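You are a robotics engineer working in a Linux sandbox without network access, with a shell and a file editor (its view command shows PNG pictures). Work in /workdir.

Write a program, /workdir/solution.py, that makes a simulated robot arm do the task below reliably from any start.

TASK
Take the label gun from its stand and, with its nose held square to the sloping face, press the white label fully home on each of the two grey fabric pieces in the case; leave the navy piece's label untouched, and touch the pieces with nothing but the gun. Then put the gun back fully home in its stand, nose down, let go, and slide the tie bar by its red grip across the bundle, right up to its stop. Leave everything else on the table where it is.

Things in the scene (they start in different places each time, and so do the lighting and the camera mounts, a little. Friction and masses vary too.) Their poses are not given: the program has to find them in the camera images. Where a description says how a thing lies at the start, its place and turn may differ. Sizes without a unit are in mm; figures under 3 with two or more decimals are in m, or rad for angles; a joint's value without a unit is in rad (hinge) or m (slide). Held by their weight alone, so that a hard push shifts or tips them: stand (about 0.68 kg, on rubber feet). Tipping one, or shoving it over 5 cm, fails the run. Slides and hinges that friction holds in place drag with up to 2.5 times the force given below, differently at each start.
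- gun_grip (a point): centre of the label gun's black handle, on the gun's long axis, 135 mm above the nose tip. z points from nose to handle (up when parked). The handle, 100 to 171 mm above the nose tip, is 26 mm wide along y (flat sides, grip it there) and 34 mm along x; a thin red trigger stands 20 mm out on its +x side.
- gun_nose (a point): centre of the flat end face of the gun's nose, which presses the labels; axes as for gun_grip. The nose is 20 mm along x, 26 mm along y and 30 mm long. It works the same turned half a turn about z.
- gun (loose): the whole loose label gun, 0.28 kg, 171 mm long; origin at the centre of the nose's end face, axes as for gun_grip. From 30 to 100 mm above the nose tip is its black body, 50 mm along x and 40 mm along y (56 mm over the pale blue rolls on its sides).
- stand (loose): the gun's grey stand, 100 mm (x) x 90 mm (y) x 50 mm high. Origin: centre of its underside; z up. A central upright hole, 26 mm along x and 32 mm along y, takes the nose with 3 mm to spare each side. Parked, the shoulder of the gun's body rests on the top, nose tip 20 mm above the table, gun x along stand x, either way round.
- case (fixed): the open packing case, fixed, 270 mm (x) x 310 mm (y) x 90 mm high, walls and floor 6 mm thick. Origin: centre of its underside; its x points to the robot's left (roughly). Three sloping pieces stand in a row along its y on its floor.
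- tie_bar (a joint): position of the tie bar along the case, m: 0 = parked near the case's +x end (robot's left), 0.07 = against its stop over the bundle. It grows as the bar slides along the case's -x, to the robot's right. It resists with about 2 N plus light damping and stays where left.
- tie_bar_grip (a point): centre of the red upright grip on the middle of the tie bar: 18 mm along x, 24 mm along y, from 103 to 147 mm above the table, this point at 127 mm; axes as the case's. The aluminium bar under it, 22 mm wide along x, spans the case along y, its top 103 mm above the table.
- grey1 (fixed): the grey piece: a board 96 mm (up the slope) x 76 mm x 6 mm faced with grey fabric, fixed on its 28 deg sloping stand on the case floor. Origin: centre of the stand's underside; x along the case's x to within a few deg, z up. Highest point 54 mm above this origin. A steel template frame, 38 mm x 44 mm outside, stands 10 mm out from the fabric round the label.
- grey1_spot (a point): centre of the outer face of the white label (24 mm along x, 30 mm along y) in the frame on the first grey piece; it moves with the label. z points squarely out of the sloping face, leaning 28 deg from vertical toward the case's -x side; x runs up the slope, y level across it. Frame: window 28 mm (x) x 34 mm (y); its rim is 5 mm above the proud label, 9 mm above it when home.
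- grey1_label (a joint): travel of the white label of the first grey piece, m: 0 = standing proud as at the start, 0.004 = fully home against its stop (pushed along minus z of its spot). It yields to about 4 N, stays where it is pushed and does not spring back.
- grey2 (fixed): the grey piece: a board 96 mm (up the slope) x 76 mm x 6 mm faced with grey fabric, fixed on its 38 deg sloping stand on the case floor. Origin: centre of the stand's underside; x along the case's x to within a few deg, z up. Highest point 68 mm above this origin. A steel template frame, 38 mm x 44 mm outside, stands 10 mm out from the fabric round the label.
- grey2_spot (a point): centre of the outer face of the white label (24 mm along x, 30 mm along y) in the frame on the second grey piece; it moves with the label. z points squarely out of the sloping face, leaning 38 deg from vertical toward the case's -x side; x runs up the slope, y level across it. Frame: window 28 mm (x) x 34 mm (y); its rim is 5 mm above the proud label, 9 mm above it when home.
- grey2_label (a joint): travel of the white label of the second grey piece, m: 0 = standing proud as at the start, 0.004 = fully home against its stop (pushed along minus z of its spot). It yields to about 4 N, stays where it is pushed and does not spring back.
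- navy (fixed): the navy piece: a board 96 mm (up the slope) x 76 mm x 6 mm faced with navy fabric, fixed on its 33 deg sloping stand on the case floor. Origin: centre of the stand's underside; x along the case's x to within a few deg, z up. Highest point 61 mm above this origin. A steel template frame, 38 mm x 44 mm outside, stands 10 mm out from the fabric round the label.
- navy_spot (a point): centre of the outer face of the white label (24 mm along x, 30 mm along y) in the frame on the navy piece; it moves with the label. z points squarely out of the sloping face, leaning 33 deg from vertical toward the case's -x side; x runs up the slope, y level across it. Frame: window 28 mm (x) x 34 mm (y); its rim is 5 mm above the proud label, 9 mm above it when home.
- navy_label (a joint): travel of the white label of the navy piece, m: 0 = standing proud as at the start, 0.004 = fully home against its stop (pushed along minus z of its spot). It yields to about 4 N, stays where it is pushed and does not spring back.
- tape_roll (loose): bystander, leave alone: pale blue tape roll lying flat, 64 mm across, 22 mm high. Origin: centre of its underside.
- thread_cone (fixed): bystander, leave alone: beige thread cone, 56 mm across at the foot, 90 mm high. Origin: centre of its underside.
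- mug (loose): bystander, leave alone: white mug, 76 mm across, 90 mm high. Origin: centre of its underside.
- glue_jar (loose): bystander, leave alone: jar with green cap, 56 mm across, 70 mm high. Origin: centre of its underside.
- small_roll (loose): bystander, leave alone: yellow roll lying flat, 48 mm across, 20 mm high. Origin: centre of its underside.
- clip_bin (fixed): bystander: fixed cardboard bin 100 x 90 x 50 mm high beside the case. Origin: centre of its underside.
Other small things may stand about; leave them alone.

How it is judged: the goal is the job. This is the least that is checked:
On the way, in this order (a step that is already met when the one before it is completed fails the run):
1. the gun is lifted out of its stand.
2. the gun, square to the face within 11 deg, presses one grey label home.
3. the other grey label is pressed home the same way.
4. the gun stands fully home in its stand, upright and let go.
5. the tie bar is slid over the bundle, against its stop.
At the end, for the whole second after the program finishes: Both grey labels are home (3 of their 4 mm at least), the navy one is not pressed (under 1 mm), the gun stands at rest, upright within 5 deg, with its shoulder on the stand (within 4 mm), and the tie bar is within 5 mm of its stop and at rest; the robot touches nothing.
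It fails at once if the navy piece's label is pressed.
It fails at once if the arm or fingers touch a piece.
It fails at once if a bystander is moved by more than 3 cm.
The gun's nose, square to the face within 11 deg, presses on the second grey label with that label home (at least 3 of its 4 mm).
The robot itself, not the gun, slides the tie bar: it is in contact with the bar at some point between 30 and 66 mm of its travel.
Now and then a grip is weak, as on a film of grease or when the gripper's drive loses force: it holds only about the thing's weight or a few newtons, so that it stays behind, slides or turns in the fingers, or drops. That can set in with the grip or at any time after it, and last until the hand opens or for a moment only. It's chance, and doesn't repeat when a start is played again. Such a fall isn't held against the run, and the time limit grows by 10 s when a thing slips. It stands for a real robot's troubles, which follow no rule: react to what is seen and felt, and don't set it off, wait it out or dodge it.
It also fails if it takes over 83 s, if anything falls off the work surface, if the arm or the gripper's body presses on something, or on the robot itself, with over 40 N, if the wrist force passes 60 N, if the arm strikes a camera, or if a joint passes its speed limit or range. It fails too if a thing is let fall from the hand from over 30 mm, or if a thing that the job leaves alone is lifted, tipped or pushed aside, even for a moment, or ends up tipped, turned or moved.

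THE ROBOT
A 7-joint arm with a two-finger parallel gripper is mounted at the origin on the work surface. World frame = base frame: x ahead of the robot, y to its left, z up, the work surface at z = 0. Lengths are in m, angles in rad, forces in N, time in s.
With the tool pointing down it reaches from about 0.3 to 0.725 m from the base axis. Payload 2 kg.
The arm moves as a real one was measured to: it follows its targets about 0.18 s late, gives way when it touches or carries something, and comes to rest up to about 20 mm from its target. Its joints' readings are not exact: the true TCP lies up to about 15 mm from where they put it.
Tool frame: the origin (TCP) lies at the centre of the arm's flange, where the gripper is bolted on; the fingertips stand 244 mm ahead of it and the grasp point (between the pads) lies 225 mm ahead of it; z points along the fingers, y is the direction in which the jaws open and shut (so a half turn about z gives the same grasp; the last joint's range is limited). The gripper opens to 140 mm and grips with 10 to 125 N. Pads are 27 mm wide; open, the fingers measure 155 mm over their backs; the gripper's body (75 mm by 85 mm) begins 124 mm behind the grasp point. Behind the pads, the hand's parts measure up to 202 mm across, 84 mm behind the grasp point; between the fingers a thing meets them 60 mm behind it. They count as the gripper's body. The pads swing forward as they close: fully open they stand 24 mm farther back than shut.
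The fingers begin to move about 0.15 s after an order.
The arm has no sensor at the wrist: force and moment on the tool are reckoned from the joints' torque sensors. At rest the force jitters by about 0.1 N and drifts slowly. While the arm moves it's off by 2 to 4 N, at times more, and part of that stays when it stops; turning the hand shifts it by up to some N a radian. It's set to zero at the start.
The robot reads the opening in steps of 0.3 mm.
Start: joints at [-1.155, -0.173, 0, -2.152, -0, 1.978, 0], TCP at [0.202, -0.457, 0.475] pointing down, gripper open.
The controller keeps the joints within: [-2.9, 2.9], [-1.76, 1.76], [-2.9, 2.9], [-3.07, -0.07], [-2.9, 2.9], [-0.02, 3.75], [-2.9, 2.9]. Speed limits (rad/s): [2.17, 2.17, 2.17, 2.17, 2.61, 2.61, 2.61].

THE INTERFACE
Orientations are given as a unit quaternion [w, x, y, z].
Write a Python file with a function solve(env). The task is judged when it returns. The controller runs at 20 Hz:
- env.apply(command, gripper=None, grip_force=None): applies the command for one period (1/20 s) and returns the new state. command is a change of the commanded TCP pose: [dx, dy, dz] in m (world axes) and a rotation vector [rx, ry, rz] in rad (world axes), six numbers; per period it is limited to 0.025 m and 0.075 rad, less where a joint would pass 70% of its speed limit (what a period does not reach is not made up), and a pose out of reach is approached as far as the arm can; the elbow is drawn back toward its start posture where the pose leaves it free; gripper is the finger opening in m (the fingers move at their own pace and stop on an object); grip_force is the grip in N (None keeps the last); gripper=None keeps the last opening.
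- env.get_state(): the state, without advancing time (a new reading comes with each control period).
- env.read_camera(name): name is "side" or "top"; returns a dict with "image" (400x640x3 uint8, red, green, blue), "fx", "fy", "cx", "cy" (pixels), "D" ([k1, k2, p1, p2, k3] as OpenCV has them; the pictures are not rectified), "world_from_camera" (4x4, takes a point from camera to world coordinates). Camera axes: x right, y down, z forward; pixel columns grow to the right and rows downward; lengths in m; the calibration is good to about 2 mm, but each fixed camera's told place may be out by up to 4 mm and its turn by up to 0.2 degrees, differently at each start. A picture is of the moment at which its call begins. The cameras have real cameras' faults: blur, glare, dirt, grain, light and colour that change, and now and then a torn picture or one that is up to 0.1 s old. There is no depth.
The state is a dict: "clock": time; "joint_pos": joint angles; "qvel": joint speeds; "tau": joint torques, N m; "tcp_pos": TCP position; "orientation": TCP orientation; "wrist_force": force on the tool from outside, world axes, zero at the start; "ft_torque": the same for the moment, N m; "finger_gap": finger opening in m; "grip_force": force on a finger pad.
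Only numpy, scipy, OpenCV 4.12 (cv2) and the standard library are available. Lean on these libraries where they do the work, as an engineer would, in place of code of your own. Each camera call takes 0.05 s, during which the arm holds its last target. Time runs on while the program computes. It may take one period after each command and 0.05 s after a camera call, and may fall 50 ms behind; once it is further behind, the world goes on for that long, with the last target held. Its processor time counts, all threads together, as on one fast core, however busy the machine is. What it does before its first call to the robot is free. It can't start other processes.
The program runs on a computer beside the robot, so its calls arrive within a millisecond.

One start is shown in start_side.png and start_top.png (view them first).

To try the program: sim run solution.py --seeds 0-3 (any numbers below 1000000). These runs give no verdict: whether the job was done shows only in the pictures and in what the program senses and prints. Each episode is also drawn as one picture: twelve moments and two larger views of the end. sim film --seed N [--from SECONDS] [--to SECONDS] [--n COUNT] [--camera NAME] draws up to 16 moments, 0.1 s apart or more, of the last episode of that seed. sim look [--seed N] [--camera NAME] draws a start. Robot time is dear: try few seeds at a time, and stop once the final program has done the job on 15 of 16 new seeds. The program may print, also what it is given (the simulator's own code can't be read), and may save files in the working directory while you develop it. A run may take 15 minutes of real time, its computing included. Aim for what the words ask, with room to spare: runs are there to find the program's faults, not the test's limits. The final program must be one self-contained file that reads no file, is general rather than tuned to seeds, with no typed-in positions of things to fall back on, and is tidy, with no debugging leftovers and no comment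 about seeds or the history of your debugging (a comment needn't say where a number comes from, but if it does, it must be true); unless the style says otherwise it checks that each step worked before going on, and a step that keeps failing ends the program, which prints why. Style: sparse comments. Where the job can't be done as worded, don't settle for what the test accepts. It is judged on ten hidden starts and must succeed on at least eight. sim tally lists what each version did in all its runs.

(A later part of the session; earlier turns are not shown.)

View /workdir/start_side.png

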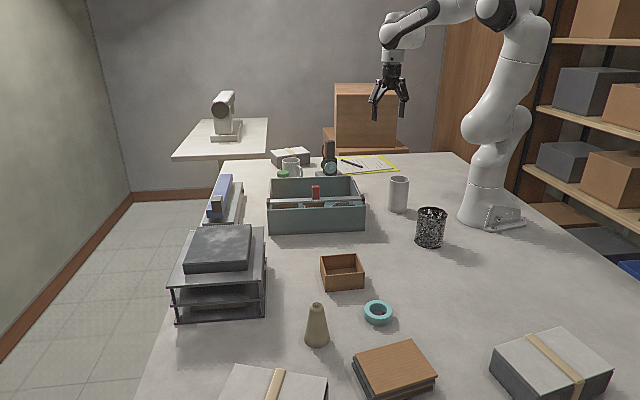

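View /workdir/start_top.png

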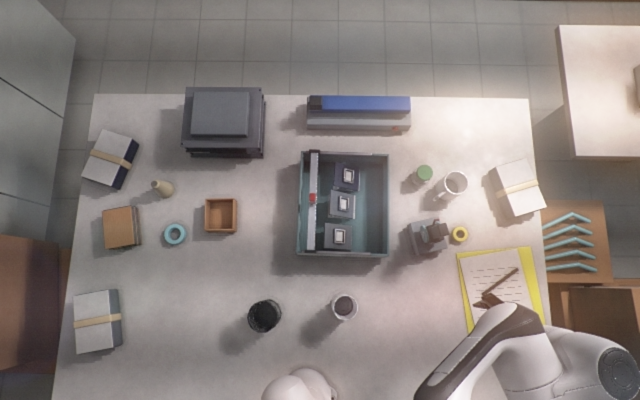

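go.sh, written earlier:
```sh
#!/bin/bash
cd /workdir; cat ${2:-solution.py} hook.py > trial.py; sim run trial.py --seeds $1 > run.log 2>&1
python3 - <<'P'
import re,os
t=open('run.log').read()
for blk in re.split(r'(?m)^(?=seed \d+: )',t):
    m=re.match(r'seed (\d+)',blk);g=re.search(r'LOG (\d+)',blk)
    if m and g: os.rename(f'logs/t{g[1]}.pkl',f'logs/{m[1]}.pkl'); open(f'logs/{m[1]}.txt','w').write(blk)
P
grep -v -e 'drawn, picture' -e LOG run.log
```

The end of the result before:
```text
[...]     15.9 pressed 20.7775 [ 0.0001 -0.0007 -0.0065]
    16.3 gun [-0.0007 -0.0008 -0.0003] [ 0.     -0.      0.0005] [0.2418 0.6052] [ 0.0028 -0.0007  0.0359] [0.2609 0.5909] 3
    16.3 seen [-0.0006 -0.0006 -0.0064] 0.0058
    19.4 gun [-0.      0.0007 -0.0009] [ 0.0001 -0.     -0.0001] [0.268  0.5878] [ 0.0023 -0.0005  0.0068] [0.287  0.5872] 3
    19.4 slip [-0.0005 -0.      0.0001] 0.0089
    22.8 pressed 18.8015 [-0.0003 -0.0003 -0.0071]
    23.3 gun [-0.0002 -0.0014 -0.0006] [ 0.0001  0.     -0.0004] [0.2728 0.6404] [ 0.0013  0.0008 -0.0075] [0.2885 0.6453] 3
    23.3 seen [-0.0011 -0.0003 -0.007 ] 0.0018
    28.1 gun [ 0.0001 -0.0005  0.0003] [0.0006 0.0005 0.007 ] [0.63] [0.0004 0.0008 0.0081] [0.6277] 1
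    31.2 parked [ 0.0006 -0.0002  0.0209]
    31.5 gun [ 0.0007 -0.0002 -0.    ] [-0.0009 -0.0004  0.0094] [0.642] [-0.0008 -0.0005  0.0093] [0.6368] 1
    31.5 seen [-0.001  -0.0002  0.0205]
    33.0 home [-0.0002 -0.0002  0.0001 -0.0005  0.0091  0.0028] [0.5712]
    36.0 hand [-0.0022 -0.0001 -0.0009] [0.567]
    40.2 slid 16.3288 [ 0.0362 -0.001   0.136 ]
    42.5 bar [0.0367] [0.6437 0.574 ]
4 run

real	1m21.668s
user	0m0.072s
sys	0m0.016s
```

```bash
cd /workdir && wc solution.py && cat -n solution.py | sed -n 1,420p
```

```bash
cd /workdir && cat -n solution.py | sed -n 421,1000p; cat go.sh hook.py; sim tally
```

```text
  949  5483 43189 solution.py
     1	"""Presses the two grey pieces' labels with the label gun, parks the gun and slides the tie bar shut.
     2	
     3	Things are located by fitting their edges to both cameras' pictures. The hand and the held gun are
     4	located the same way before each fine move, which takes out the error of the arm's own readings.
     5	"""
     6	from collections import deque
     7	from itertools import cycle
     8	
     9	import cv2
    10	import numpy as np
    11	from numpy.linalg import inv, norm
    12	from scipy.spatial.transform import Rotation as Rot
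    13	
    14	cv2.setNumThreads(1)
    15	
    16	MM = 1e-3
    17	DT = 0.05
    18	UP = np.array([0.0, 0.0, 1.0])
    19	
    20	
    21	class Failure(Exception):
    22	    pass
    23	
    24	
    25	class Regrip(Exception):
    26	    """The gun must be parked and gripped anew."""
    27	
    28	
    29	class Dropped(Exception):
    30	    """The fingers have closed on nothing."""
    31	
    32	
    33	def note(*args):
    34	    pass
    35	
    36	
    37	# ---------------------------------------------------------------- geometry
    38	
    39	def pose(p=(0, 0, 0), r=(0, 0, 0)):
    40	    T = np.eye(4)
    41	    T[:3, :3] = cv2.Rodrigues(np.array(r, float))[0]
    42	    T[:3, 3] = p
    43	    return T
    44	
    45	
    46	def planar(x, y, yaw, z=0.0):
    47	    return pose((x, y, z), (0, 0, yaw))
    48	
    49	
    50	def above(height):
    51	    return pose((0, 0, height))
    52	
    53	
    54	def carry(T, pts):
    55	    return np.asarray(pts) @ T[:3, :3].T + T[:3, 3]
    56	
    57	
    58	def yaw_of(T):
    59	    return np.arctan2(T[1, 0], T[0, 0])
    60	
    61	
    62	def turn(A, B):
    63	    """Rotation vector, in world axes, that takes A's orientation to B's."""
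    64	    return Rot.from_matrix(B[:3, :3] @ A[:3, :3].T).as_rotvec()
    65	
    66	
    67	def nudged(T, p=(0, 0, 0), r=(0, 0, 0)):
    68	    """T turned about its own origin and shifted, both in world axes."""
    69	    out = pose(r=r) @ T
    70	    out[:3, 3] = T[:3, 3] + p
    71	    return out
    72	
    73	
    74	def grid(T, xs, ys):
    75	    x, y = np.meshgrid(xs, ys, indexing="ij")
    76	    return carry(T, np.dstack([x, y, 0 * x]))
    77	
    78	
    79	def capped(v, size):
    80	    return v * min(1.0, size / (norm(v) + 1e-12))
    81	
    82	
    83	# ---------------------------------------------------------------- models, in mm
    84	
    85	INK = {"dark": (-0.33, -0.33, -0.33), "bright": (0.33, 0.33, 0.33), "red": (0.6, -0.6, -0.6),
    86	       "thin red": (1.0, -0.5, -0.5)}
    87	
    88	
    89	class Part:
    90	    """A convex prism between two matching rings of corners, swollen by a radius.
    91	
    92	    Its look says which edges are sought: "plain" all; "outline" the outline, against anything; a key
    93	    of INK the outline, against something unlike that colour; "mask" and "linkage" none.
    94	    """
    95	
    96	    def __init__(self, ring0, ring1, look="plain", radius=0.0, weight=1.0):
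    97	        n = len(ring0)
    98	        v = np.vstack([ring0, ring1]) * MM
    99	        i = np.arange(n)
   100	        j = (i + 1) % n
   101	        faces = [i, i + n] + list(np.c_[i, j, j + n, i + n])
   102	        normals = np.array([np.cross(v[f[1]] - v[f[0]], v[f[2]] - v[f[1]]) for f in faces])
   103	        mids = np.array([v[f].mean(0) for f in faces])
   104	        self.verts, self.centre, self.look, self.radius, self.weight = v, v.mean(0), look, radius * MM, weight
   105	        outward = np.sign(np.sum(normals * (mids - self.centre), 1))
   106	        self.normals = normals * (outward / norm(normals, axis=1))[:, None]
   107	        self.levels = np.sum(self.normals * mids, 1)
   108	        self.ends = np.vstack([np.c_[i, j], np.c_[i + n, j + n], np.c_[j, j + n]])
   109	        self.sides = np.vstack([np.c_[0 * i, i + 2], np.c_[0 * i + 1, i + 2], np.c_[i + 2, j + 2]])
   110	        self.creased = np.r_[np.ones(2 * n, bool), np.full(n, n == 4)] & (look == "plain")
   111	
   112	    def edges(self, eye, spacing):
   113	        """Points on the edges that face the eye, with the directions along them and outward."""
   114	        front = (self.normals @ eye > self.levels)[self.sides].sum(1)
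   115	        a, b = self.verts[self.ends[(front == 1) | ((front == 2) & self.creased)].T]
   116	        length = norm(b - a, axis=1)
   117	        out = np.cross(b - a, eye - a)
   118	        out *= (np.sign(np.sum(out * (a - self.centre), 1)) / norm(out, axis=1))[:, None]
   119	        count = np.maximum(1, np.rint(length / spacing).astype(int))
   120	        k = np.repeat(np.arange(len(count)), count)
   121	        share = (np.arange(len(k)) - (np.cumsum(count) - count)[k] + 0.5) / count[k]
   122	        return (a + self.radius * out)[k] + share[:, None] * (b - a)[k], ((b - a) / length[:, None])[k], out[k]
   123	
   124	    def hides(self, eye, pts):
   125	        """Whether the line from each point to the eye runs through this part."""
   126	        rate = (eye - pts) @ self.normals.T + 1e-12
   127	        t = (self.levels + 0.7 * self.radius - pts @ self.normals.T) / rate
   128	        return np.where(rate > 0, t, 1).min(1) > np.where(rate < 0, t, 0).max(1) + 2e-4
   129	
   130	
   131	def box(x, y, z, look="plain", radius=0.0, weight=1.0):
   132	    x, y, z = (np.sort(span) + (radius, -radius) for span in (x, y, z))
   133	    ring = [(x[0], y[0]), (x[1], y[0]), (x[1], y[1]), (x[0], y[1])]
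   134	    return Part([(a, b, z[0]) for a, b in ring], [(a, b, z[1]) for a, b in ring], look, radius, weight)
   135	
   136	
   137	def pair(x, y, z, look, radius=0.0):
   138	    return [box(x, (s * y[0], s * y[1]), z, look, radius) for s in (-1, 1)]
   139	
   140	
   141	def discs(radius, y):
   142	    t = np.arange(24) * np.pi / 12
   143	    rim = np.c_[5.5 + radius * np.cos(t), 0 * t, 66.5 + radius * np.sin(t)]
   144	    return [Part(rim + (0, s * y[0], 0), rim + (0, s * y[1], 0), "outline") for s in (-1, 1)]
   145	
   146	
   147	def rod(a, b):
   148	    ring = 0.3 * np.array([(-1, -1, 0), (1, -1, 0), (1, 1, 0), (-1, 1, 0)])
   149	    return Part(ring + a, ring + b, "thin red")
   150	
   151	
   152	def bead(centre):
   153	    return box(*np.add.outer(centre, (-2.8, 2.8)), "red", 2.5, 2)
   154	
   155	
   156	def fingers(gap):
   157	    """The pads in the tool frame, and the linkage that may hide them."""
   158	    half = gap / MM / 2
   159	    tip = 144 + np.sqrt(100 ** 2 - (half - 5) ** 2)
   160	    return (pair((-13.5, 13.5), (half, half + 7), (tip - 65, tip), "dark", 1)
   161	            + pair((-9, 9), (half + 4, half + 12), (tip - 66, tip - 33), "linkage")
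   162	            + pair((-16, 16), (half - 3, half + 28), (tip - 110, tip - 62), "linkage"))
   163	
   164	
   165	GUN = [box((-10, 10), (-13, 13), (0, 34), "outline", 2), box((-25, 25), (-20, 20), (30, 100), "dark", 4.5),
   166	       box((-17, 17), (-13, 13), (94, 171), "dark", 4),
   167	       rod((24, 0, 97), (34, 0, 125)), rod((34, 0, 125), (30, 0, 155.5)), bead((24, 0, 97)), bead((30, 0, 155.5)),
   168	       *discs(26, (20, 26.3)), *discs(10.5, (26.3, 28.3))]
   169	STAND = [box((-50, 50), (-45, 45), (0, 50))]
   170	CASE = [box((-135, 135), (-155, 155), (0, 90))] + pair((-80, 120), (148, 156), (90, 94), "mask")
   171	BAR = [box((-11, 11), (-147, 147), (99, 103), "outline"), box((-9, 9), (-12, 12), (103, 147), "red", weight=3)]
   172	BAR += pair((-16, 16), (147, 156), (93, 106), "dark")
   173	BAR_MASK = [box((-12, 12), (-156, 156), (97, 104), "mask"), box((-11, 11), (-14, 14), (103, 149), "mask")]
   174	WALLS = pair((-135, 135), (143, 156), (0, 94), "mask")
   175	WALLS += [box((129 * s, 135 * s), (-155, 155), (0, 92), "mask") for s in (-1, 1)]
   176	# A piece's frame is that of its proud label's face.
   177	PIECE = [box((-12, 12), (-15, 15), (-0.1, 0), "bright", weight=2), box((-48, 48), (-38, 38), (-5.1, -5), "outline"),
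   178	         box((-19, -14), (-22, 22), (-5, 5), "outline"), box((14, 19), (-22, 22), (-5, 5), "outline"),
   179	         *pair((-14, 14), (17, 22), (-5, 5), "outline")]
   180	
   181	GREY_SLOPES, NAVY_SLOPE = (28, 38), 33
   182	LABEL_TRAVEL = 0.004
   183	PARKED_NOSE = 0.02
   184	STAND_TOP = 0.05
   185	BAR_STOP = 0.04
   186	
   187	
   188	def label_pose(x, y, yaw, slope):
   189	    a = np.radians(slope)
   190	    return planar(x, y, yaw, (10 + 48 * np.sin(a) + 11 * np.cos(a)) * MM) @ pose(r=(0, -a, 0))
   191	
   192	
   193	# ---------------------------------------------------------------- vision
   194	
   195	class View:
   196	    """The median of three pictures, with the camera's calibration."""
   197	
   198	    def __init__(self, shots, shift=(0, 0, 0)):
   199	        a, b, c = (s["image"] for s in shots[:3])
   200	        self.image = cv2.max(cv2.min(a, b), cv2.min(cv2.max(a, b), c)).astype(np.float32) / 255
   201	        s = shots[0]
   202	        self.f, self.c, self.D = np.array([s["fx"], s["fy"]]), np.array([s["cx"], s["cy"]]), s["D"]
   203	        T = np.array(s["world_from_camera"])
   204	        self.R, self.eye = T[:3, :3], T[:3, 3] + shift
   205	
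   206	    def project(self, pts):
   207	        q = (np.asarray(pts) - self.eye) @ self.R
   208	        x, y = q[..., 0] / q[..., 2], q[..., 1] / q[..., 2]
   209	        k1, k2, p1, p2, k3 = self.D
   210	        r = x * x + y * y
   211	        g = 1 + r * (k1 + r * (k2 + r * k3))
   212	        return np.stack([x * g + 2 * p1 * x * y + p2 * (r + 2 * x * x),
   213	                         y * g + 2 * p2 * x * y + p1 * (r + 2 * y * y)], -1) * self.f + self.c
   214	
   215	    def sample(self, image, pts):
   216	        uv = self.project(pts).astype(np.float32)
   217	        return cv2.remap(image, uv, None, cv2.INTER_LINEAR, borderMode=cv2.BORDER_REPLICATE)
   218	
   219	    def balanced(self):
   220	        """The picture with the table top scaled to white."""
   221	        table = self.sample(self.image, grid(np.eye(4), np.linspace(0.25, 0.7, 30), np.linspace(-0.5, 0.5, 50)))
   222	        grey = table.sum(2)
   223	        lo, hi = np.percentile(grey, (45, 80))
   224	        return self.image / np.median(table[(grey >= lo) & (grey <= hi)], 0)
   225	
   226	
   227	PROFILE_STEP = 0.25
   228	
   229	
   230	def edge_evidence(view, scene, x, spread, reach):
   231	    """For each visible edge point: the pixels it moves per spread of x, and the edge strength across it."""
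   232	    items = scene(x, view)
   233	    moved = [scene(x + d, view) for d in np.diag(spread * 0.05)]
   234	    eyes = [carry(inv(T), view.eye) for _, T in items]
   235	    columns = []
   236	    for n, (parts, T) in enumerate(items):
   237	        parts = [p for p in parts if p.look not in ("mask", "linkage")]
   238	        if not parts:
   239	            continue
   240	        found = [p.edges(eyes[n], 2 * norm(eyes[n]) / view.f[0]) for p in parts]
   241	        pts, dirs, out = (np.vstack(c) for c in zip(*found))
   242	        owner = np.repeat(np.arange(len(parts)), [len(f[0]) for f in found])
   243	        # A dark outline shows only where no other dark part lies just outside it.
   244	        dark = np.array([p.look == "dark" for p in parts])[owner]
   245	        outside = pts + 0.003 * out + 0.3 * (pts - eyes[n])
   246	        seen = np.ones(len(pts), bool)
   247	        for (others, S), eye in zip(items, eyes):
   248	            local, behind = carry(inv(S) @ T, pts), carry(inv(S) @ T, outside[dark])
   249	            for p in others:
   250	                own = owner == (parts.index(p) if p in parts else -1)
   251	                seen &= own | ~p.hides(eye, local)
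   252	                if p.look in ("dark", "linkage"):
   253	                    seen[dark] &= own[dark] | ~p.hides(eye, behind)
   254	        pts, dirs, out, owner = pts[seen], dirs[seen], out[seen], owner[seen]
   255	        uv = view.project(carry(T, pts))
   256	        columns.append((uv, view.project(carry(T, pts + MM * dirs)) - uv, view.project(carry(T, pts + MM * out)) - uv,
   257	                        np.array([INK.get(p.look, (0, 0, 0)) for p in parts], np.float32)[owner],
   258	                        np.array([p.look == "thin red" for p in parts])[owner], np.array([p.weight for p in parts])[owner],
   259	                        np.stack([view.project(carry(m[n][1], pts)) - uv for m in moved], -1) / 0.05))
   260	    uv, along, outward, ink, thin, weight, motion = map(np.concatenate, zip(*columns))
   261	    offsets = np.arange(-reach - 0.5, reach + 0.51, PROFILE_STEP)
   262	    if not len(uv):
   263	        return np.zeros((1, len(x))), np.zeros((1, len(offsets) - 4))
   264	    along /= norm(along, axis=1, keepdims=True) + 1e-12
   265	    out = along[:, ::-1] * (1, -1)
   266	    out *= np.sign(np.sum(out * outward, 1))[:, None]
   267	    line = uv[:, None] + offsets[:, None] * out[:, None]
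   268	    level = sum(cv2.remap(view.image, (line + t * along[:, None]).astype(np.float32), None, cv2.INTER_CUBIC,
   269	                          borderMode=cv2.BORDER_REPLICATE) for t in (-0.7, 0.7)) / 2
   270	    rise = np.where(thin[:, None, None], level.mean(1, keepdims=True) - level[:, 2:-2], level[:, 4:] - level[:, :-4])
   271	    rise /= np.sqrt(np.abs(level).mean((1, 2), keepdims=True) + 0.05)
   272	    strength = np.where(ink.any(1)[:, None], np.maximum(-(rise @ ink[..., None])[..., 0], 0),
   273	                        np.sqrt(np.mean(rise ** 2, 2)))
   274	    strength *= weight[:, None] / (strength.max(1, keepdims=True) * 0.7 + 0.05)
   275	    return np.einsum("ij,ijk->ik", out, motion), strength
   276	
   277	
   278	def fit(views, scene, start, spread, passes=((1.0, 5), (0.3, 3))):
   279	    """Moves scene(x, view) -> [(parts, pose)] onto the edges in the views, by a cross-entropy search.
   280	
   281	    A pass is a search width, in spreads, and a reach in pixels. Returns x and, for each view, how far
   282	    the edges under the model stand out from their surroundings (about 0 for none).
   283	    """
   284	    start, spread = np.array(start, float), np.array(spread, float)
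   285	    rng, x = np.random.default_rng(0), start
   286	    for width, reach in passes:
   287	        found = [edge_evidence(v, scene, x, spread, reach) for v in views]
   288	        motion, strength = (np.vstack(c).astype(np.float32) for c in zip(*found))
   289	        strength -= strength.mean(1, keepdims=True)
   290	        strength[:, [0, -1]] = 0
   291	        rows = np.arange(len(motion), dtype=np.float32)
   292	
   293	        def support(table, steps):
   294	            cols = (steps.astype(np.float32) @ motion.T + reach) / PROFILE_STEP
   295	            return cv2.remap(table, cols, np.tile(rows, (len(cols), 1)), cv2.INTER_LINEAR)
   296	
   297	        mean, cov = np.zeros(len(x)), np.eye(len(x)) * width ** 2
   298	        for count in [100 * reach] * 3 + [200] * 7:
   299	            steps = mean + rng.standard_normal((count, len(x))) @ np.linalg.cholesky(cov).T
   300	            blur = 0.4 * np.sqrt(np.mean(np.sum((motion @ cov) * motion, 1)))
   301	            table = cv2.GaussianBlur(strength, (0, 1), np.clip(blur, 0.1, 1.2) / PROFILE_STEP)
   302	            score = support(table, steps).sum(1) - 0.5 * np.sum((steps + (x - start) / spread) ** 2, 1)
   303	            best = steps[np.argsort(-score)[:25]]
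   304	            mean, cov = best.mean(0), 0.25 * cov + 0.75 * np.cov(best.T).reshape(cov.shape)
   305	        x = x + mean * spread
   306	        each = np.split(support(strength, mean[None])[0], np.cumsum([len(f[0]) for f in found])[:-1])
   307	    note("fit", views, scene, x)
   308	    return x, np.array([e.mean() for e in each])
   309	
   310	
   311	def best_fit(fits, enough=np.inf):
   312	    """The best of these results of fit(), or the first that is good enough."""
   313	    best = None
   314	    for found in fits:
   315	        if best is None or found[1].mean() > best[1].mean():
   316	            best = found
   317	        if best[1].mean() > enough:
   318	            break
   319	    return best
   320	
   321	
   322	def tealness(rgb):
   323	    return (np.minimum(rgb[..., 1], rgb[..., 2]) - rgb[..., 0]) / (rgb.mean(-1) + 0.15)
   324	
   325	
   326	def redness(rgb):
   327	    return (rgb[..., 0] - np.maximum(rgb[..., 1], rgb[..., 2])) / (rgb.mean(-1) + 0.15)
   328	
   329	
   330	def spot_case(top):
   331	    """Rough x, y and yaw of the case: a teal rectangle of its size."""
   332	    teal = np.clip(tealness(top.balanced()), -0.02, 0.08)
   333	    axis, found = np.arange(-80, 81) * 0.005, []
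   334	    for yaw in np.radians(np.arange(60, 121, 2)):
   335	        pts = grid(planar(0.5, 0, yaw, 0.09), axis, axis)
   336	        flat = top.sample(teal, pts)
   337	        outer, whole, core = (cv2.boxFilter(flat, -1, (63 + k, 55 + k), normalize=False) for k in (8, 0, -10))
   338	        score = (2 * whole - outer - 0.7 * core)[35:-35, 35:-35]
   339	        i, j = np.unravel_index(score.argmax(), score.shape)
   340	        found.append((score[i, j], *pts[i + 35, j + 35, :2], yaw))
   341	    return np.array(max(found)[1:])
   342	
   343	
   344	def colour_maps(view):
   345	    """How black, pale blue and red each pixel is, judged against its surroundings because of glare."""
   346	    rgb = view.balanced()
   347	    grey, teal, red = rgb.mean(2), tealness(rgb), redness(rgb)
   348	    teal -= cv2.blur(np.minimum(teal, 0.01), (15, 15))
   349	    red -= cv2.blur(np.minimum(red, 0.15), (15, 15))
   350	    light = np.maximum(cv2.blur(cv2.dilate(grey, np.ones((21, 21), np.uint8)), (21, 21)), 0.7)
   351	    return (np.clip(1.5 - 1.8 * grey / light, 0, 1) * np.clip(1.5 - 8 * teal, 0, 1),
   352	            np.clip(teal * 8, 0, 1) * np.clip(grey * 2, 0, 1),
   353	            cv2.dilate(np.clip(red * 5, 0, 1), np.ones((3, 3), np.uint8)))
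   354	
   355	
   356	def best_distinct(poses, scores, count):
   357	    """The highest-scoring gun poses, leaving out near copies."""
   358	    corners = poses[:, :3] @ np.array([(0, 0, 0.03, 1), (0.04, 0, 0.15, 1), (0, 0.04, 0.1, 1)]).T
   359	    scores = scores.copy()
   360	    for _ in range(count):
   361	        i = scores.argmax()
   362	        yield poses[i]
   363	        scores[norm(corners - corners[i], axis=1).max(1) < 0.016] = -np.inf
   364	
   365	
   366	def gun_marks(view, poses, maps):
   367	    """How well each gun pose puts its black handle, pale blue roll and red trigger on those colours."""
   368	    R, p = poses[:, :3, :3], poses[:, :3, 3]
   369	    near = np.ones((len(p), 1, 3))
   370	    near[:, 0, 1] = np.sign(np.sum(R[:, :, 1] * (view.eye - p), 1))
   371	    marks = ([(0, 0, 105), (-9, 0, 125), (9, 0, 125), (0, 0, 145), (-9, 0, 162), (9, 0, 162)],
   372	             [(6 + 19 * np.cos(t), 26, 67 + 19 * np.sin(t)) for t in np.arange(6) * np.pi / 3],
   373	             [(33, 0, 122), (33, 0, 137), (31, 0, 152)])
   374	    return sum(w * view.sample(image, (near * pts * MM) @ R.transpose(0, 2, 1) + p[:, None]).mean(1)
   375	               for w, image, pts in zip((1, 1, 0.7), maps, marks))
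   376	
   377	
   378	def spot_gun(views, case):
   379	    """Likely poses of the parked gun, best first."""
   380	    maps = [colour_maps(v) for v in views]
   381	    xy = grid(np.eye(4), np.arange(0.25, 0.76, 0.006), np.arange(-0.6, 0.6, 0.006)).reshape(-1, 3)
   382	    xy = xy[np.any(np.abs(carry(inv(case), xy)[:, :2]) > (0.17, 0.19), 1)]
   383	    handle = xy[:, None] + np.outer((0.125, 0.15, 0.175), UP)
   384	    black = np.minimum(*[v.sample(m[0], handle).mean(1) for v, m in zip(views, maps)])
   385	    xy = xy[np.argsort(-black)[:600]]
   386	    yaws = np.radians(np.arange(0, 360, 10))
   387	    poses = np.tile([planar(0, 0, a, PARKED_NOSE) for a in yaws], (len(xy), 1, 1))
   388	    poses[:, :2, 3] = np.repeat(xy[:, :2], len(yaws), 0)
   389	    return best_distinct(poses, sum(gun_marks(v, poses, m) for v, m in zip(views, maps)), 20)
   390	
   391	
   392	def spot_labels(top, case):
   393	    """Rough places of the three labels: white patches in a row along the case."""
   394	    ys = np.arange(-135, 136, 1.5) * MM
   395	    pts = grid(case @ above(0.047), np.arange(-60, 61, 1.5) * MM, ys)
   396	    white = np.sqrt(top.sample(top.image, pts).min(2))
   397	    score = cv2.blur(white, (17, 13)) - cv2.blur(white, (41, 37))
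   398	    score[:, np.abs(ys) > 0.115] = -1
   399	    found = []
   400	    for _ in range(3):
   401	        i, j = np.unravel_index(score.argmax(), score.shape)
   402	        found.append(pts[i, j])
   403	        score[:, np.abs(ys - ys[j]) < 0.06] = -1
   404	    return found
   405	
   406	
   407	def find_grey_labels(top, case):
   408	    """Poses of the two grey pieces' labels."""
   409	    rgb = top.balanced()
   410	
   411	    def fitted(spot, slope, tries=(0, -0.007, 0.007)):
   412	        height = label_pose(0, 0, 0, slope)[2, 3]
   413	        start = top.eye + (spot - top.eye) * (height - top.eye[2]) / (spot[2] - top.eye[2])
   414	        x, quality = best_fit(fit([top], lambda x, _: [(PIECE, label_pose(*x, slope)), (WALLS, case)],
   415	                                  (start[0] + dx, start[1] + dy, yaw_of(case)), (0.004, 0.004, 0.04),
   416	                                  ((0.6, 3), (0.25, 3))) for dx in tries for dy in tries)
   417	        return label_pose(*x, slope), quality[0]
   418	
   419	    def colour(label, xs):
   420	        pts = grid(label @ above(-0.005), np.array(xs) * MM, np.linspace(-28, 18, 12) * MM)
```

```text
   421	        return np.median(top.sample(rgb, pts).reshape(-1, 3), 0)
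   422	
   423	    spots = spot_labels(top, case)
   424	    fabric = np.array([colour(fitted(s, NAVY_SLOPE, [0])[0], (-42, -38, -34, -30, 30, 34, 38, 42)) for s in spots])
   425	    level = fabric.mean(1)
   426	    navy = np.log(np.maximum((fabric[:, 2] - fabric[:, 1]) / level, 0.02) / level)
   427	    order = np.argsort(navy)
   428	    if navy[order[2]] - navy[order[1]] < 0.15:
   429	        raise Failure("cannot tell the navy piece from the grey ones")
   430	
   431	    fits = [[fitted(spots[i], slope) for slope in GREY_SLOPES] for i in order[:2]]
   432	    # The steeper board is shorter seen from above, and leaves a strip of its bright base showing.
   433	    strip = [colour(steep[0], (-53, -51))[0] / colour(steep[0], (-42, -38))[0] for _, steep in fits]
   434	    steepness = [steep[1] - flat[1] + 0.2 * s for (flat, steep), s in zip(fits, strip)]
   435	    note("pieces", navy, fabric, spots, strip, steepness)
   436	    steep = int(np.argmax(steepness))
   437	    chosen = [fits[1 - steep][0], fits[steep][1]]
   438	    if min(quality for _, quality in chosen) < 0.15:
   439	        raise Failure("cannot make out the grey pieces' labels")
   440	    return [label for label, _ in chosen]
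   441	
   442	
   443	def survey(top, side):
   444	    """Poses of the case and the stand, the bar's place, and the shift that aligns the side camera with the top one."""
   445	    case = spot_case(top)
   446	
   447	    def seen_by(view, shift, items):
   448	        return [(parts, pose(-shift) @ T if view is side else T) for parts, T in items]
   449	
   450	    def case_items(x):
   451	        return [(CASE, planar(*x[:3])), (BAR, planar(*x[:3]) @ pose((x[3], 0, 0)))]
   452	
   453	    def gun_items(x):
   454	        return [(STAND, planar(*x)), (GUN, planar(*x, PARKED_NOSE))]
   455	
   456	    c, case_seen = fit([top, side], lambda x, v: seen_by(v, x[4:], case_items(x)), (*case, 0.1, 0, 0, 0),
   457	                       (0.004, 0.004, 0.02, 0.005, 0.004, 0.002, 0.004))
   458	    g, gun_seen = best_fit((fit([top, side],
   459	                                lambda x, v: seen_by(v, c[4:] + x[3:], gun_items(x[:3])) + [(WALLS, planar(*c[:3]))],
   460	                                (*T[:2, 3], yaw_of(T), 0, 0, 0), (0.005, 0.005, 0.2, 0.002, 0.001, 0.002),
   461	                                ((1, 5), (0.5, 3), (0.2, 3))) for T in spot_gun([top, side], planar(*case))), 0.38)
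   462	    note("survey", c, case_seen, g, gun_seen)
   463	    if case_seen.mean() < 0.15:
   464	        raise Failure("cannot find the case")
   465	    if gun_seen.mean() < 0.25:
   466	        raise Failure("cannot find the gun in its stand")
   467	    return planar(*c[:3]), c[3], planar(*g[:3]), c[4:], c[4:] + g[3:]
   468	
   469	
   470	# ---------------------------------------------------------------- arm
   471	
   472	DOWN = pose(r=(np.pi, 0, 0))
   473	GRASP_POINT = above(0.225) @ DOWN
   474	LINKS = ((0, 0.333, 0), (0, 0, -1), (0, 0.316, 1), (0.0825, 0, 1), (-0.0825, 0.384, -1), (0, 0, 1), (0.088, 0, 1))
   475	# Fitted to recorded motions of this arm.
   476	JOINT_STIFFNESS = np.array([24, 21, 37, 20, 20, 21, 12])
   477	HAND_STIFFNESS = np.array([400, 400, 400, 12.6, 12.6, 12.6])
   478	JOINT_FRICTION = np.array([0.52, 1.04, 0.57, 0.81, 0.61, 0.48, 0.52])
   479	JOINT_SAG = np.array([0, 1.3, 0, -0.9, 0, 0, 0])
   480	POSTURE_PULL = np.array([0, 1, 1, 1, 1, 1, 0]) * 0.65
   481	MAX_REACH = 0.697
   482	
   483	
   484	def jacobian(q, point):
   485	    """Maps joint speeds to the velocity of a point on the hand and the hand's spin."""
   486	    T, frames = np.eye(4), []
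   487	    for (a, d, twist), c, s in zip(LINKS, np.cos(q), np.sin(q)):
   488	        flat = 1 - abs(twist)
   489	        T = T @ [[c, -s, 0, a], [s * flat, c * flat, -twist, -twist * d], [s * twist, c * twist, flat, flat * d],
   490	                 [0, 0, 0, 1]]
   491	        frames.append(T)
   492	    axes, origins = np.array(frames)[:, :3, 2], np.array(frames)[:, :3, 3]
   493	    return np.vstack([np.cross(axes, point - origins).T, axes.T])
   494	
   495	
   496	def reach(flange):
   497	    """Distance from the shoulder to the wrist; the arm is straight at 0.719."""
   498	    offset, axis = carry(flange, (0, 0, -0.107)) - 0.333 * UP, flange[:3, 2]
   499	    return np.hypot(offset @ axis, norm(np.cross(offset, axis)) - 0.088)
   500	
   501	
   502	class Arm:
   503	    """Servos a working frame, fixed to the hand, along paths given in the cameras' world.
   504	
   505	    A Kalman filter learns from the sightings how the readings are off: seven joint angles and a shift.
   506	    """
   507	
   508	    def __init__(self, env):
   509	        self.env = env
   510	        self.state = env.get_state()
   511	        self.posture = self.state["joint_pos"]
   512	        self.offsets, self.doubt = np.zeros(10), np.diag([0.008] * 7 + [0.003] * 3) ** 2
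   513	        self.tool = GRASP_POINT
   514	        self.command = self.reading()
   515	        self.targets = deque([self.frame()] * 6, maxlen=6)
   516	        self.forces = deque([self.state["wrist_force"]] * 4, maxlen=4)
   517	        self.trim, self.twist, self.breakaway = np.zeros(3), np.zeros(3), np.zeros(7)
   518	        self.free_trim = self.trim
   519	        self.gap, self.grip, self.holding = None, None, False
   520	
   521	    def reading(self):
   522	        T = pose(self.state["tcp_pos"])
   523	        T[:3, :3] = Rot.from_quat(self.state["orientation"], scalar_first=True).as_matrix()
   524	        return T
   525	
   526	    def sensitivity(self, point):
   527	        return np.c_[jacobian(self.state["joint_pos"], point), np.eye(6, 3)]
   528	
   529	    def flange(self):
   530	        error = self.sensitivity(self.state["tcp_pos"]) @ self.offsets
   531	        return nudged(self.reading(), error[:3], error[3:])
   532	
   533	    def frame(self):
   534	        return self.flange() @ self.tool
   535	
   536	    def target(self):
   537	        return self.targets[-1]
   538	
   539	    def force(self):
   540	        return np.mean(self.forces, 0)
   541	
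   542	    def rebase(self, old_frame):
   543	        """Carries the targets along with a redefined frame, so that the arm stays put."""
   544	        change = inv(old_frame) @ self.frame()
   545	        self.targets.extend([T @ change for T in self.targets])
   546	
   547	    def use_tool(self, tool):
   548	        old, self.tool = self.frame(), tool
   549	        self.rebase(old)
   550	
   551	    def learn(self, point, miss, axes):
   552	        """A point on the hand was seen off by `miss`, as far as the rows of `axes` tell."""
   553	        old, H = self.frame(), axes @ self.sensitivity(point)[:3]
   554	        self.doubt[7:, 7:] += np.eye(3) * 0.0006 ** 2
   555	        gain = self.doubt @ H.T @ inv(H @ self.doubt @ H.T + np.eye(len(H)) * 0.0006 ** 2)
   556	        self.offsets = self.offsets + gain @ axes @ miss
   557	        self.doubt -= gain @ H @ self.doubt
   558	        self.rebase(old)
   559	
   560	    def step(self, target, loose=None):
   561	        """One period. Misses are worked off, except along the directions in `loose`."""
   562	        self.targets.append(target)
   563	        older, old, last = self.targets[0], self.targets[1], self.targets[-2]
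   564	        due = nudged(old, (older - old)[:3, 3] / 2, turn(old, older) / 2)
   565	        flange, q = self.flange(), self.state["joint_pos"]
   566	        frame = flange @ self.tool
   567	        J = jacobian(q, frame[:3, 3])
   568	        speed = np.r_[(target - last)[:3, 3], turn(last, target)] / DT
   569	        miss, tilt = (due - frame)[:3, 3], turn(frame, due)
   570	        tilt = tilt - capped(tilt, 0.003)
   571	        soon = miss + 0.1 * ((old - older)[:3, 3] / DT - J[:3] @ self.state["qvel"])
   572	        if loose is not None:
   573	            miss, soon, tilt = miss - loose.T @ loose @ miss, soon - loose.T @ loose @ soon, 0 * tilt
   574	        calm = 1 / (1 + (norm((target - due)[:3, 3]) / 0.028) ** 2 + (norm(turn(due, target)) / 0.05) ** 2)
   575	        self.trim = capped(self.trim + 4.5 * DT * calm * capped(miss, 0.006), 0.03)
   576	        self.twist = capped(self.twist + 0.3 * DT * calm * tilt, 0.05)
   577	
   578	        # Each joint is given most of the torque that its friction takes, the way it has to go.
   579	        to_joints = np.linalg.pinv(J)
   580	        drift = POSTURE_PULL * (self.posture - q)
   581	        wanted = to_joints @ (speed + np.r_[5.3 * soon, 1.8 * tilt] - J @ drift) + drift
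   582	        self.breakaway += 0.55 * (0.77 * JOINT_FRICTION * np.tanh(wanted / 0.013) - self.breakaway)
   583	        at_flange = jacobian(q, flange[:3, 3])
   584	        stiffness = np.diag(JOINT_STIFFNESS) + at_flange.T * HAND_STIFFNESS @ at_flange
   585	        lead = np.linalg.lstsq(stiffness @ to_joints, self.breakaway - JOINT_SAG)[0] + 0.035 * speed
   586	
   587	        command = nudged(target, self.trim + 0.55 * calm * capped(soon, 0.008) + lead[:3], self.twist + lead[3:])
   588	        command = self.reading() @ inv(flange) @ command @ inv(self.tool)
   589	        move = capped((command - self.command)[:3, 3], 0.024)
   590	        spin = capped(turn(self.command, command), 0.072)
   591	        self.command = nudged(self.command, move, spin)
   592	        self.state = self.env.apply(np.r_[move, spin], gripper=self.gap, grip_force=self.grip)
   593	        self.forces.append(self.state["wrist_force"])
   594	        note("step", self, target)
   595	        if self.holding and self.state["finger_gap"] < 0.012:
   596	            self.holding = False
   597	            raise Dropped
   598	
   599	    def move(self, *goals, speed=0.4):
   600	        """Runs through the goals, rounding the corners."""
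   601	        poses = [self.target(), *goals]
   602	        legs, begin, last = [], 0.0, 0.0
   603	        for A, B in zip(poses, poses[1:]):
   604	            shift, spin = B[:3, 3] - A[:3, 3], turn(A, B)
   605	            length = max(norm(shift), norm((B @ inv(self.tool) - A @ inv(self.tool))[:3, 3]))
   606	            time = max(1.5 * length / speed, 1.5 * norm(spin) / 1.25, np.sqrt(6 * length / 1.5), 0.1)
   607	            begin -= 0.35 * min(time, last)
   608	            legs.append((begin, time, shift, spin))
   609	            begin, last = begin + time, time
   610	        for t in np.arange(DT, begin + DT, DT):
   611	            T = poses[0]
   612	            for start, time, shift, spin in legs:
   613	                u = np.clip((t - start) / time, 0, 1)
   614	                u = u * u * (3 - 2 * u)
   615	                T = nudged(T, u * shift, u * spin)
   616	            self.step(T)
   617	
   618	    def hold(self, seconds, loose=None):
   619	        for _ in range(round(seconds / DT)):
   620	            self.step(self.target(), loose)
   621	
   622	    def settle(self, tolerance=0.002, patience=1.5):
   623	        target, trail = self.target(), deque(maxlen=4)
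   624	        for _ in range(round(patience / DT)):
   625	            self.step(target)
   626	            trail.append(self.frame()[:3, 3])
   627	            if len(trail) == 4 and norm(trail[-1] - target[:3, 3]) < tolerance > 3 * norm(trail[-1] - trail[0]):
   628	                return
   629	
   630	    def push(self, goal, direction, force, touch, speed, overrun=0.05):
   631	        """Advances steadily along the line through the goal until the force is met, and returns the force felt.
   632	
   633	        It expects to touch nothing farther than `touch` before the goal.
   634	        """
   635	        start = self.target()
   636	        gap = (goal - start)[:3, 3] @ direction
   637	        aside, spin = (start - goal)[:3, 3] + gap * direction, turn(goal, start)
   638	        free, self.free_trim, felt = deque([self.force()], maxlen=8), self.trim, 0.0
   639	        blend = 0.4 + 4 * norm(spin)
   640	        for t in np.arange(DT, (gap + overrun) / speed, DT):
   641	            u = min(1.0, t / blend)
   642	            rest = 1 - u * u * (3 - 2 * u)
   643	            self.step(nudged(goal, rest * aside + (speed * t - gap) * direction, rest * spin),
   644	                      direction[None] if gap - speed * t < touch - 0.004 else None)
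   645	            load = np.mean(free, 0) - self.force()
   646	            felt = load @ direction
   647	            if felt > force or norm(load) > 30:
   648	                break
   649	            if (goal - self.frame())[:3, 3] @ direction > touch and norm(load) < 3:
   650	                free.append(self.state["wrist_force"])
   651	                self.free_trim = self.trim
   652	        self.hold(0.3, np.eye(3))
   653	        return (np.mean(free, 0) - self.force()) @ direction
   654	
   655	    def relax(self):
   656	        """Stops pushing: the target returns to where the hand is."""
   657	        self.targets.extend([self.frame()] * 6)
   658	        self.trim = self.free_trim
   659	        self.hold(0.1, np.eye(3))
   660	
   661	    def set_fingers(self, gap, grip=None):
   662	        self.gap, self.grip, self.holding = gap, grip, False
   663	        gaps = deque(maxlen=3)
   664	        for n in range(40):
   665	            self.step(self.target(), np.eye(3))
   666	            gaps.append(self.state["finger_gap"])
   667	            if n > 5 and np.ptp(gaps) < 0.0004:
   668	                break
   669	        return self.state["finger_gap"]
   670	
   671	
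   672	# ---------------------------------------------------------------- task
   673	
   674	GRIP_HEIGHT = 0.127
   675	GRIP_FORCE = 70
   676	PRESS_FORCE = 18
   677	HANDLE_WIDTH = 0.026
   678	TRAVEL_HEIGHT = 0.18
   679	HOVER = 0.032
   680	PIVOT = above(GRIP_HEIGHT)
   681	GUN_IN_HAND = GRASP_POINT @ inv(PIVOT)
   682	BOTH, SIDE = slice(0, 2), slice(1, 2)
   683	
   684	
   685	def at_height(T, z):
   686	    return nudged(T, (z - T[2, 3]) * UP)
   687	
   688	
   689	def lean_of(T, axis):
   690	    return np.arccos(np.clip(T[:3, 2] @ axis, -1, 1))
   691	
   692	
   693	class Job:
   694	    def __init__(self, env):
   695	        self.env, self.arm = env, Arm(env)
   696	        (self.first_top, side), _ = self.look(np.zeros(3))
   697	        self.case, self.bar, self.stand, self.case_shift, self.stand_shift = survey(self.first_top, side)
   698	        self.labels = sorted(find_grey_labels(self.first_top, self.case), key=lambda label: label[0, 3])
   699	        self.aims = cycle(((-4, 0), (4, 0), (0, 4.5), (0, -4.5)))
   700	        self.entry = None
   701	
   702	    def look(self, shift):
   703	        """Both cameras' views, and the flange's pose as they were taken."""
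   704	        shots, flanges = [], []
   705	        for _ in range(3):
   706	            top = self.env.read_camera("top")
   707	            self.arm.state = self.env.get_state()
   708	            flanges.append(self.arm.flange())
< truncated lines 289-308 >
...        if quality[0] < 0.3:
   729	            return False
   730	        self.learn(views[cameras], carry(flange, GRASP_POINT[:3, 3]), x)
   731	        return True
   732	
   733	    def calibrate_at_stand(self):
   734	        """The arm hides an upright hand from the top camera, so the hand is leant out over bare table."""
   735	        arm, top = self.arm, self.first_top
   736	        grey = top.balanced().mean(2)
   737	        bare = np.minimum(grey, 1) - 8 * cv2.blur(np.abs(cv2.Laplacian(cv2.blur(grey, (3, 3)), -1, ksize=3)), (3, 3))
   738	        outward = np.sign(self.stand[1, 3])
   739	        places = [nudged(self.stand, (dx, outward * dy, 0.24), (-outward * 0.35, 0, 0))
   740	                  for dx in (-0.12, -0.08, -0.04, 0, 0.04) for dy in (-0.04, 0, 0.04)]
   741	
   742	        def merit(place):
   743	            tip = grid(place @ pose((0, -outward * 0.045, 0), (np.pi / 2, 0, 0)),
   744	                       np.linspace(-0.035, 0.035, 15), np.linspace(-0.05, 0.03, 15))
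   745	            return top.sample(bare, tip).mean() - 2 * norm((place - self.stand)[:2, 3])
   746	
   747	        for place in sorted(places, key=merit, reverse=True)[:3]:
   748	            arm.move(place)
   749	            arm.settle(0.004)
   750	            if self.sight_hand(self.stand_shift, 0.007, BOTH):
   751	                return
   752	        raise Failure("cannot make out the fingers")
   753	
   754	    def sight_gun(self, shift, spread, cameras):
   755	        """Locates the held gun and makes its nose the arm's working frame."""
   756	        arm = self.arm
   757	        views, flange = self.look(shift)
   758	        views, parts, grip = views[cameras], fingers(arm.state["finger_gap"]), arm.tool @ PIVOT
   759	
   760	        def in_hand(x):
   761	            return grip @ pose((x[3], 0, x[4]), (0, x[5], 0)) @ inv(PIVOT)
   762	
   763	        def scene(x, _):
   764	            hand = nudged(flange @ grip, x[:3], x[6:]) @ inv(grip)
   765	            return [(parts, hand), (GUN, hand @ in_hand(x))] + self.fixtures()
   766	
   767	        def search(slip, slip_spread, passes=((1, 3 + round(spread / MM)), (0.4, 3), (0.2, 3))):
   768	            return fit(views, scene, np.r_[0, 0, 0, slip, 0, 0, 0], np.r_[[spread] * 3, slip_spread, [0.005] * 3], passes)
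   769	
   770	        # At the stand the side camera sees the gun's place in the fingers face on. Over the case only
   771	        # a large slip can be told from noise.
   772	        face_on = cameras == SIDE
   773	        x, quality = search((0, 0, 0), (0.002, 0.002, 0.02) if face_on else (0.0003, 0.0003, 0.002))
   774	        slips = [(0, 0, 0)] if face_on else [(0, 0, 0), (0, 0, 0.2), (0, -0.012, 0)]
   775	        if quality.mean() < (0.42 if face_on else 0.3):
   776	            seated = carry(inv(grip), GRASP_POINT[:3, 3])[2]
   777	            slips = [(0, seated + slide, pitch)
   778	                     for slide in (-0.048, -0.03, -0.012, 0.004) for pitch in np.linspace(-0.6, 0.6, 7)]
   779	        rough, _ = best_fit(search(slip, (0.004, 0.007, 0.08), ((1, 6), (0.3, 3))[:1 + (len(slips) < 4)]) for slip in slips)
   780	        moved, moved_quality = search(rough[3:6], (0.002, 0.003, 0.04))
   781	        note("gun", x[:3], x[3:6], quality, moved[3:6], moved_quality, len(slips))
   782	        gain = moved_quality.mean() - quality.mean()
   783	        if gain > 0.02 and (face_on or abs(moved[5]) > 0.12 or gain > 0.05):
   784	            x, quality = moved, moved_quality
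   785	        if quality.mean() < 0.2:
   786	            raise Failure("cannot make out the gun in the hand")
   787	        middle = (0, 0, 0.07)
   788	        expected = carry(flange @ in_hand(x), middle)
   789	        arm.use_tool(in_hand(x))
   790	        self.learn(views, expected, carry(scene(x, None)[1][1], middle) - expected)
   791	
   792	    def check_grip(self, slide, pitch):
   793	        slip = inv(GRASP_POINT) @ self.arm.tool @ PIVOT
   794	        note("slip", slip[:3, 3], lean_of(slip, UP))
   795	        if norm(slip[:3, 3]) > slide or lean_of(slip, UP) > pitch:
   796	            raise Regrip("the gun slipped in the fingers")
   797	
   798	    def take_gun(self):
   799	        arm = self.arm
   800	        grip = self.stand @ above(PARKED_NOSE) @ PIVOT
   801	        arm.move(grip @ above(0.085))
   802	        arm.settle(0.003)
   803	        self.sight_hand(self.stand_shift, 0.002, SIDE)
   804	        arm.move(grip, speed=0.15)
   805	        arm.settle(0.0012)
   806	        gap = arm.set_fingers(0.0, GRIP_FORCE)
   807	        note("gap", gap, arm.force(), (inv(grip) @ arm.frame())[:3, 3])
   808	        if abs(gap - HANDLE_WIDTH) > 0.004:
   809	            raise Failure("the fingers did not close on the gun's handle")
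   810	        arm.use_tool(GUN_IN_HAND)
   811	        arm.holding = True
   812	        arm.move(at_height(arm.frame(), STAND_TOP + 0.015), speed=0.1)
   813	        arm.settle(0.004)
   814	        self.sight_gun(self.stand_shift, 0.001, SIDE)
   815	        self.check_grip(0.006, 0.06)
   816	
   817	    def square_to(self, label):
   818	        """The gun's pose on a label, leant toward the robot only as far as the arm's reach demands."""
   819	        for lean in np.radians(np.arange(0, 7.1, 0.5)):
   820	            gun = label @ pose(r=(-lean, 0, 0))
   821	            if reach(nudged(gun, HOVER * label[:3, 2]) @ inv(self.arm.tool)) < MAX_REACH:
   822	                break
   823	        if lean: note("lean", lean)
   824	        return gun
   825	
   826	    def hover_at(self, label):
   827	        return nudged(self.square_to(label), HOVER * label[:3, 2])
   828	
   829	    def press(self, label):
   830	        arm, normal = self.arm, label[:3, 2]
   831	        for retry in range(3):
   832	            arm.settle(0.004)
   833	            self.sight_gun(self.case_shift, 0.004, BOTH)
   834	            self.check_grip(0.025, 0.12)
   835	            aim = label[:3, :2] @ next(self.aims) * MM if retry else 0
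   836	            felt = arm.push(nudged(self.square_to(label), aim), -normal, PRESS_FORCE, 0.009, 0.022)
   837	            note("pressed", felt, (inv(label) @ arm.frame())[:3, 3])
   838	            self.sight_gun(self.case_shift, 0.002, BOTH)
   839	            depth, lean = -carry(inv(label), arm.frame()[:3, 3])[2], lean_of(arm.frame(), normal)
   840	            note("seen", (inv(label) @ arm.frame())[:3, 3], lean)
   841	            arm.relax()
   842	            arm.move(nudged(arm.target(), 0.014 * normal), nudged(arm.target(), (HOVER + depth) * normal), speed=0.15)
   843	            # On the frame's rim the nose would stand 9 mm higher than on a label that is home.
   844	            if felt > 0.75 * PRESS_FORCE and depth > LABEL_TRAVEL - 0.003 and lean < np.radians(9):
   845	                return
   846	        raise Regrip("a label would not go home")
   847	
   848	    def press_labels(self):
   849	        arm = self.arm
   850	        self.entry = at_height(self.hover_at(self.labels[0]), TRAVEL_HEIGHT)
   851	        self.entry[0, 3] = min(self.entry[0, 3], self.case[0, 3])
   852	        route = [at_height(arm.target(), TRAVEL_HEIGHT), self.entry]
   853	        while self.labels:
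   854	            arm.move(*route, self.hover_at(self.labels[0]))
   855	            self.press(self.labels[0])
   856	            self.labels.pop(0)
   857	            route = [nudged(arm.target(), 0.02 * UP)]
   858	
   859	    def park_gun(self):
   860	        arm, hover = self.arm, self.stand @ above(STAND_TOP + 0.025)
   861	        if self.entry is not None:
   862	            arm.move(self.entry, self.stand @ above(TRAVEL_HEIGHT), hover)
   863	            self.entry = None
   864	            for _ in range(3):
   865	                arm.settle(0.003)
   866	                self.sight_gun(self.stand_shift, 0.0015, SIDE)
   867	                if norm((arm.frame() - hover)[:3, 3]) < 0.008 and lean_of(arm.frame(), UP) < 0.05:
   868	                    break
   869	                arm.move(hover, speed=0.15)
   870	        aims = [(0, 0), (0, 3.5), (0, -3.5), (3.5, 0), (-3.5, 0), (0, 7), (0, -7)]
   871	        while arm.frame()[2, 3] > PARKED_NOSE + 0.005:
   872	            if not aims:
   873	                raise Failure("the gun would not go into its stand")
   874	            arm.push(self.stand @ pose((*np.multiply(aims.pop(0), MM), PARKED_NOSE)), -UP, 7, 0.034, 0.025, 0.025)
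   875	            note("parked", (inv(self.stand) @ arm.frame())[:3, 3])
   876	            self.sight_gun(self.stand_shift, 0.001, SIDE)
   877	            note("seen", (inv(self.stand) @ arm.frame())[:3, 3])
   878	            arm.relax()
   879	            if arm.frame()[2, 3] > PARKED_NOSE + 0.005:
   880	                arm.move(at_height(arm.target(), STAND_TOP + 0.02), speed=0.15)
   881	        arm.set_fingers(0.08)
   882	        arm.use_tool(GRASP_POINT)
   883	        arm.move(at_height(arm.target(), 0.235), speed=0.25)
   884	
   885	    def gun_is_parked(self):
   886	        views, _ = self.look(self.stand_shift)
   887	        home = self.stand @ above(STAND_TOP)
   888	
   889	        def scene(x, _):
   890	            return [(GUN, home @ pose(x[:3], x[3:]) @ above(PARKED_NOSE - STAND_TOP))] + self.fixtures()
   891	
   892	        x, quality = fit(views[SIDE], scene, np.zeros(6), (0.003, 0.001, 0.004, 0.01, 0.05, 0.05))
   893	        note("home", x, quality)
   894	        return quality[0] > 0.25 and x[2] < 0.004 and norm(x[3:5]) < np.radians(4)
   895	
   896	    def slide_bar(self):
   897	        arm, way = self.arm, -self.case[:3, 0]
   898	        arm.gap = 0.07
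   899	        for _ in range(3):
   900	            grip = self.case @ pose((self.bar, 0, 0.135), (0, 0, -np.pi / 2))
   901	            arm.move(grip @ above(0.1), grip @ above(0.055))
   902	            arm.settle(0.004)
   903	            self.sight_hand(self.case_shift, 0.003, SIDE)
   904	            arm.move(grip, speed=0.15)
   905	            arm.settle(0.003)
   906	            arm.set_fingers(0.0, 30)
   907	            felt = arm.push(nudged(grip, (self.bar - BAR_STOP) * way), way, 13, 0.015, 0.05)
   908	            note("slid", felt, (inv(self.case) @ arm.frame())[:3, 3])
   909	            arm.relax()
   910	            arm.set_fingers(0.07)
   911	            clear = at_height(arm.target(), 0.25)
   912	            arm.move(clear, nudged(clear, (-0.05, -0.2, 0.02)))
   913	            views, _ = self.look(self.case_shift)
   914	            x, quality = best_fit(fit(views, lambda x, _: [(BAR, self.case @ pose((x[0], 0, 0)))], [start], [0.005])
   915	                                  for start in np.arange(BAR_STOP, 0.115, 0.012))
   916	            note("bar", x, quality)
   917	            self.bar = x[0]
   918	            if self.bar < BAR_STOP + 0.003:
   919	                return
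   920	        raise Failure("the tie bar would not reach its stop")
   921	
   922	    def run(self):
   923	        self.arm.gap = 0.08
   924	        self.calibrate_at_stand()
   925	        for _ in range(4):
   926	            try:
   927	                try:
   928	                    self.take_gun()
   929	                    if self.labels:
   930	                        self.press_labels()
   931	                except Regrip as reason:
   932	                    print("Taking a new grip:", reason)
   933	                self.park_gun()
   934	            except Dropped:
   935	                note("dropped")
   936	                self.arm.move(at_height(self.arm.target(), 0.25), planar(0.3, -0.45, 0, 0.2))
   937	                self.look(self.case_shift)
   938	                raise Failure("dropped the gun")
   939	            if not self.labels and self.gun_is_parked():
   940	                self.slide_bar()
   941	                return
   942	        raise Failure("the gun kept slipping")
   943	
   944	
   945	def solve(env):
   946	    try:
   947	        Job(env).run()
   948	    except Failure as failure:
   949	        print("Stopped:", failure)
#!/bin/bash
cd /workdir; cat ${2:-solution.py} hook.py > trial.py; sim run trial.py --seeds $1 > run.log 2>&1
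python3 - <<'P'
import re,os
t=open('run.log').read()
for blk in re.split(r'(?m)^(?=seed \d+: )',t):
    m=re.match(r'seed (\d+)',blk);g=re.search(r'LOG (\d+)',blk)
    if m and g: os.rename(f'logs/t{g[1]}.pkl',f'logs/{m[1]}.pkl'); open(f'logs/{m[1]}.txt','w').write(blk)
P
grep -v -e 'drawn, picture' -e LOG run.log


import pickle as _pk, time as _t
_L={'steps':[],'looks':[],'fits':[],'notes':[]}
_E=[None]
def _pack(c):
    a,b,d=(s['image'] for s in c);m=cv2.max(cv2.min(a,b),cv2.min(cv2.max(a,b),d));return {**c[0],'image':m}
def note(tag,*a):
    if tag=='step':
        arm,target=a;_L['steps'].append((arm.state,target,arm.frame(),arm.trim.copy(),arm.twist.copy()))
    elif tag=='look':
        j=a[2];_L['looks'].append(dict(shots=[_pack(c) for c in zip(*a[0])],shift=a[1],state=j.arm.state,offsets=j.arm.offsets,error=(j.arm.flange()-j.arm.reading())[:3,3],tool=j.arm.tool,flanges=a[3],job={k:(list(v) if k=='labels' else v) for k,v in vars(j).items() if k not in('env','arm','first_top')}))
    elif tag=='fit':
        views,scene,x=a
        _L['fits'].append((len(_L['looks'])-1,[(1,[([vars(p) for p in ps],T) for ps,T in scene(x,views[0])])]))
    elif tag not in('pieces',):
        with np.printoptions(precision=4,suppress=True,linewidth=200): print('%.1f'%_E[0].get_state()['clock'],tag,*[np.array(x) if not isinstance(x,(str,float)) else (round(x,4) if isinstance(x,float) else x) for x in a])
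_solve=solve
def solve(env):
    _E[0]=env
    try: _solve(env)
    finally:
        tag=int(_t.time()*1000)+int(abs(_L['looks'][0]['shots'][0]['world_from_camera'][0][0])*1e6)
        print('LOG',tag);_pk.dump(_L,open(f'logs/t{tag}.pkl','wb'))
version 1, grab.py: 28 runs, on seeds 0-27; peak wrist force 0 N, highest fall 0 mm, largest shift of a thing to be left alone 0 mm
version 2, exp1.py: 2 runs, on seeds 0,6; peak wrist force 1 N, highest fall 0 mm, largest shift of a thing to be left alone 0 mm
version 3, trial.py: 2 runs, on seeds 0,6; peak wrist force 19 N, highest fall 40 mm, largest shift of a thing to be left alone 0 mm
version 4, exp2.py: 2 runs, on seeds 1-2; peak wrist force 1 N, highest fall 0 mm, largest shift of a thing to be left alone 0 mm
version 5, trial.py: 4 runs, on seeds 0,6,9,17; peak wrist force 21 N, highest fall 0 mm, largest shift of a thing to be left alone 0 mm
version 6, grab.py: 60 runs, on seeds 28-87; peak wrist force 0 N, highest fall 0 mm, largest shift of a thing to be left alone 0 mm
version 7, trial.py: 4 runs, on seeds 17,24,29,37; peak wrist force 28 N, highest fall 0 mm, largest shift of a thing to be left alone 0 mm
version 8, trial.py: 4 runs, on seeds 17,24,29,65; peak wrist force 20 N, highest fall 0 mm, largest shift of a thing to be left alone 0 mm
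The program as it stands hasn't run.
```

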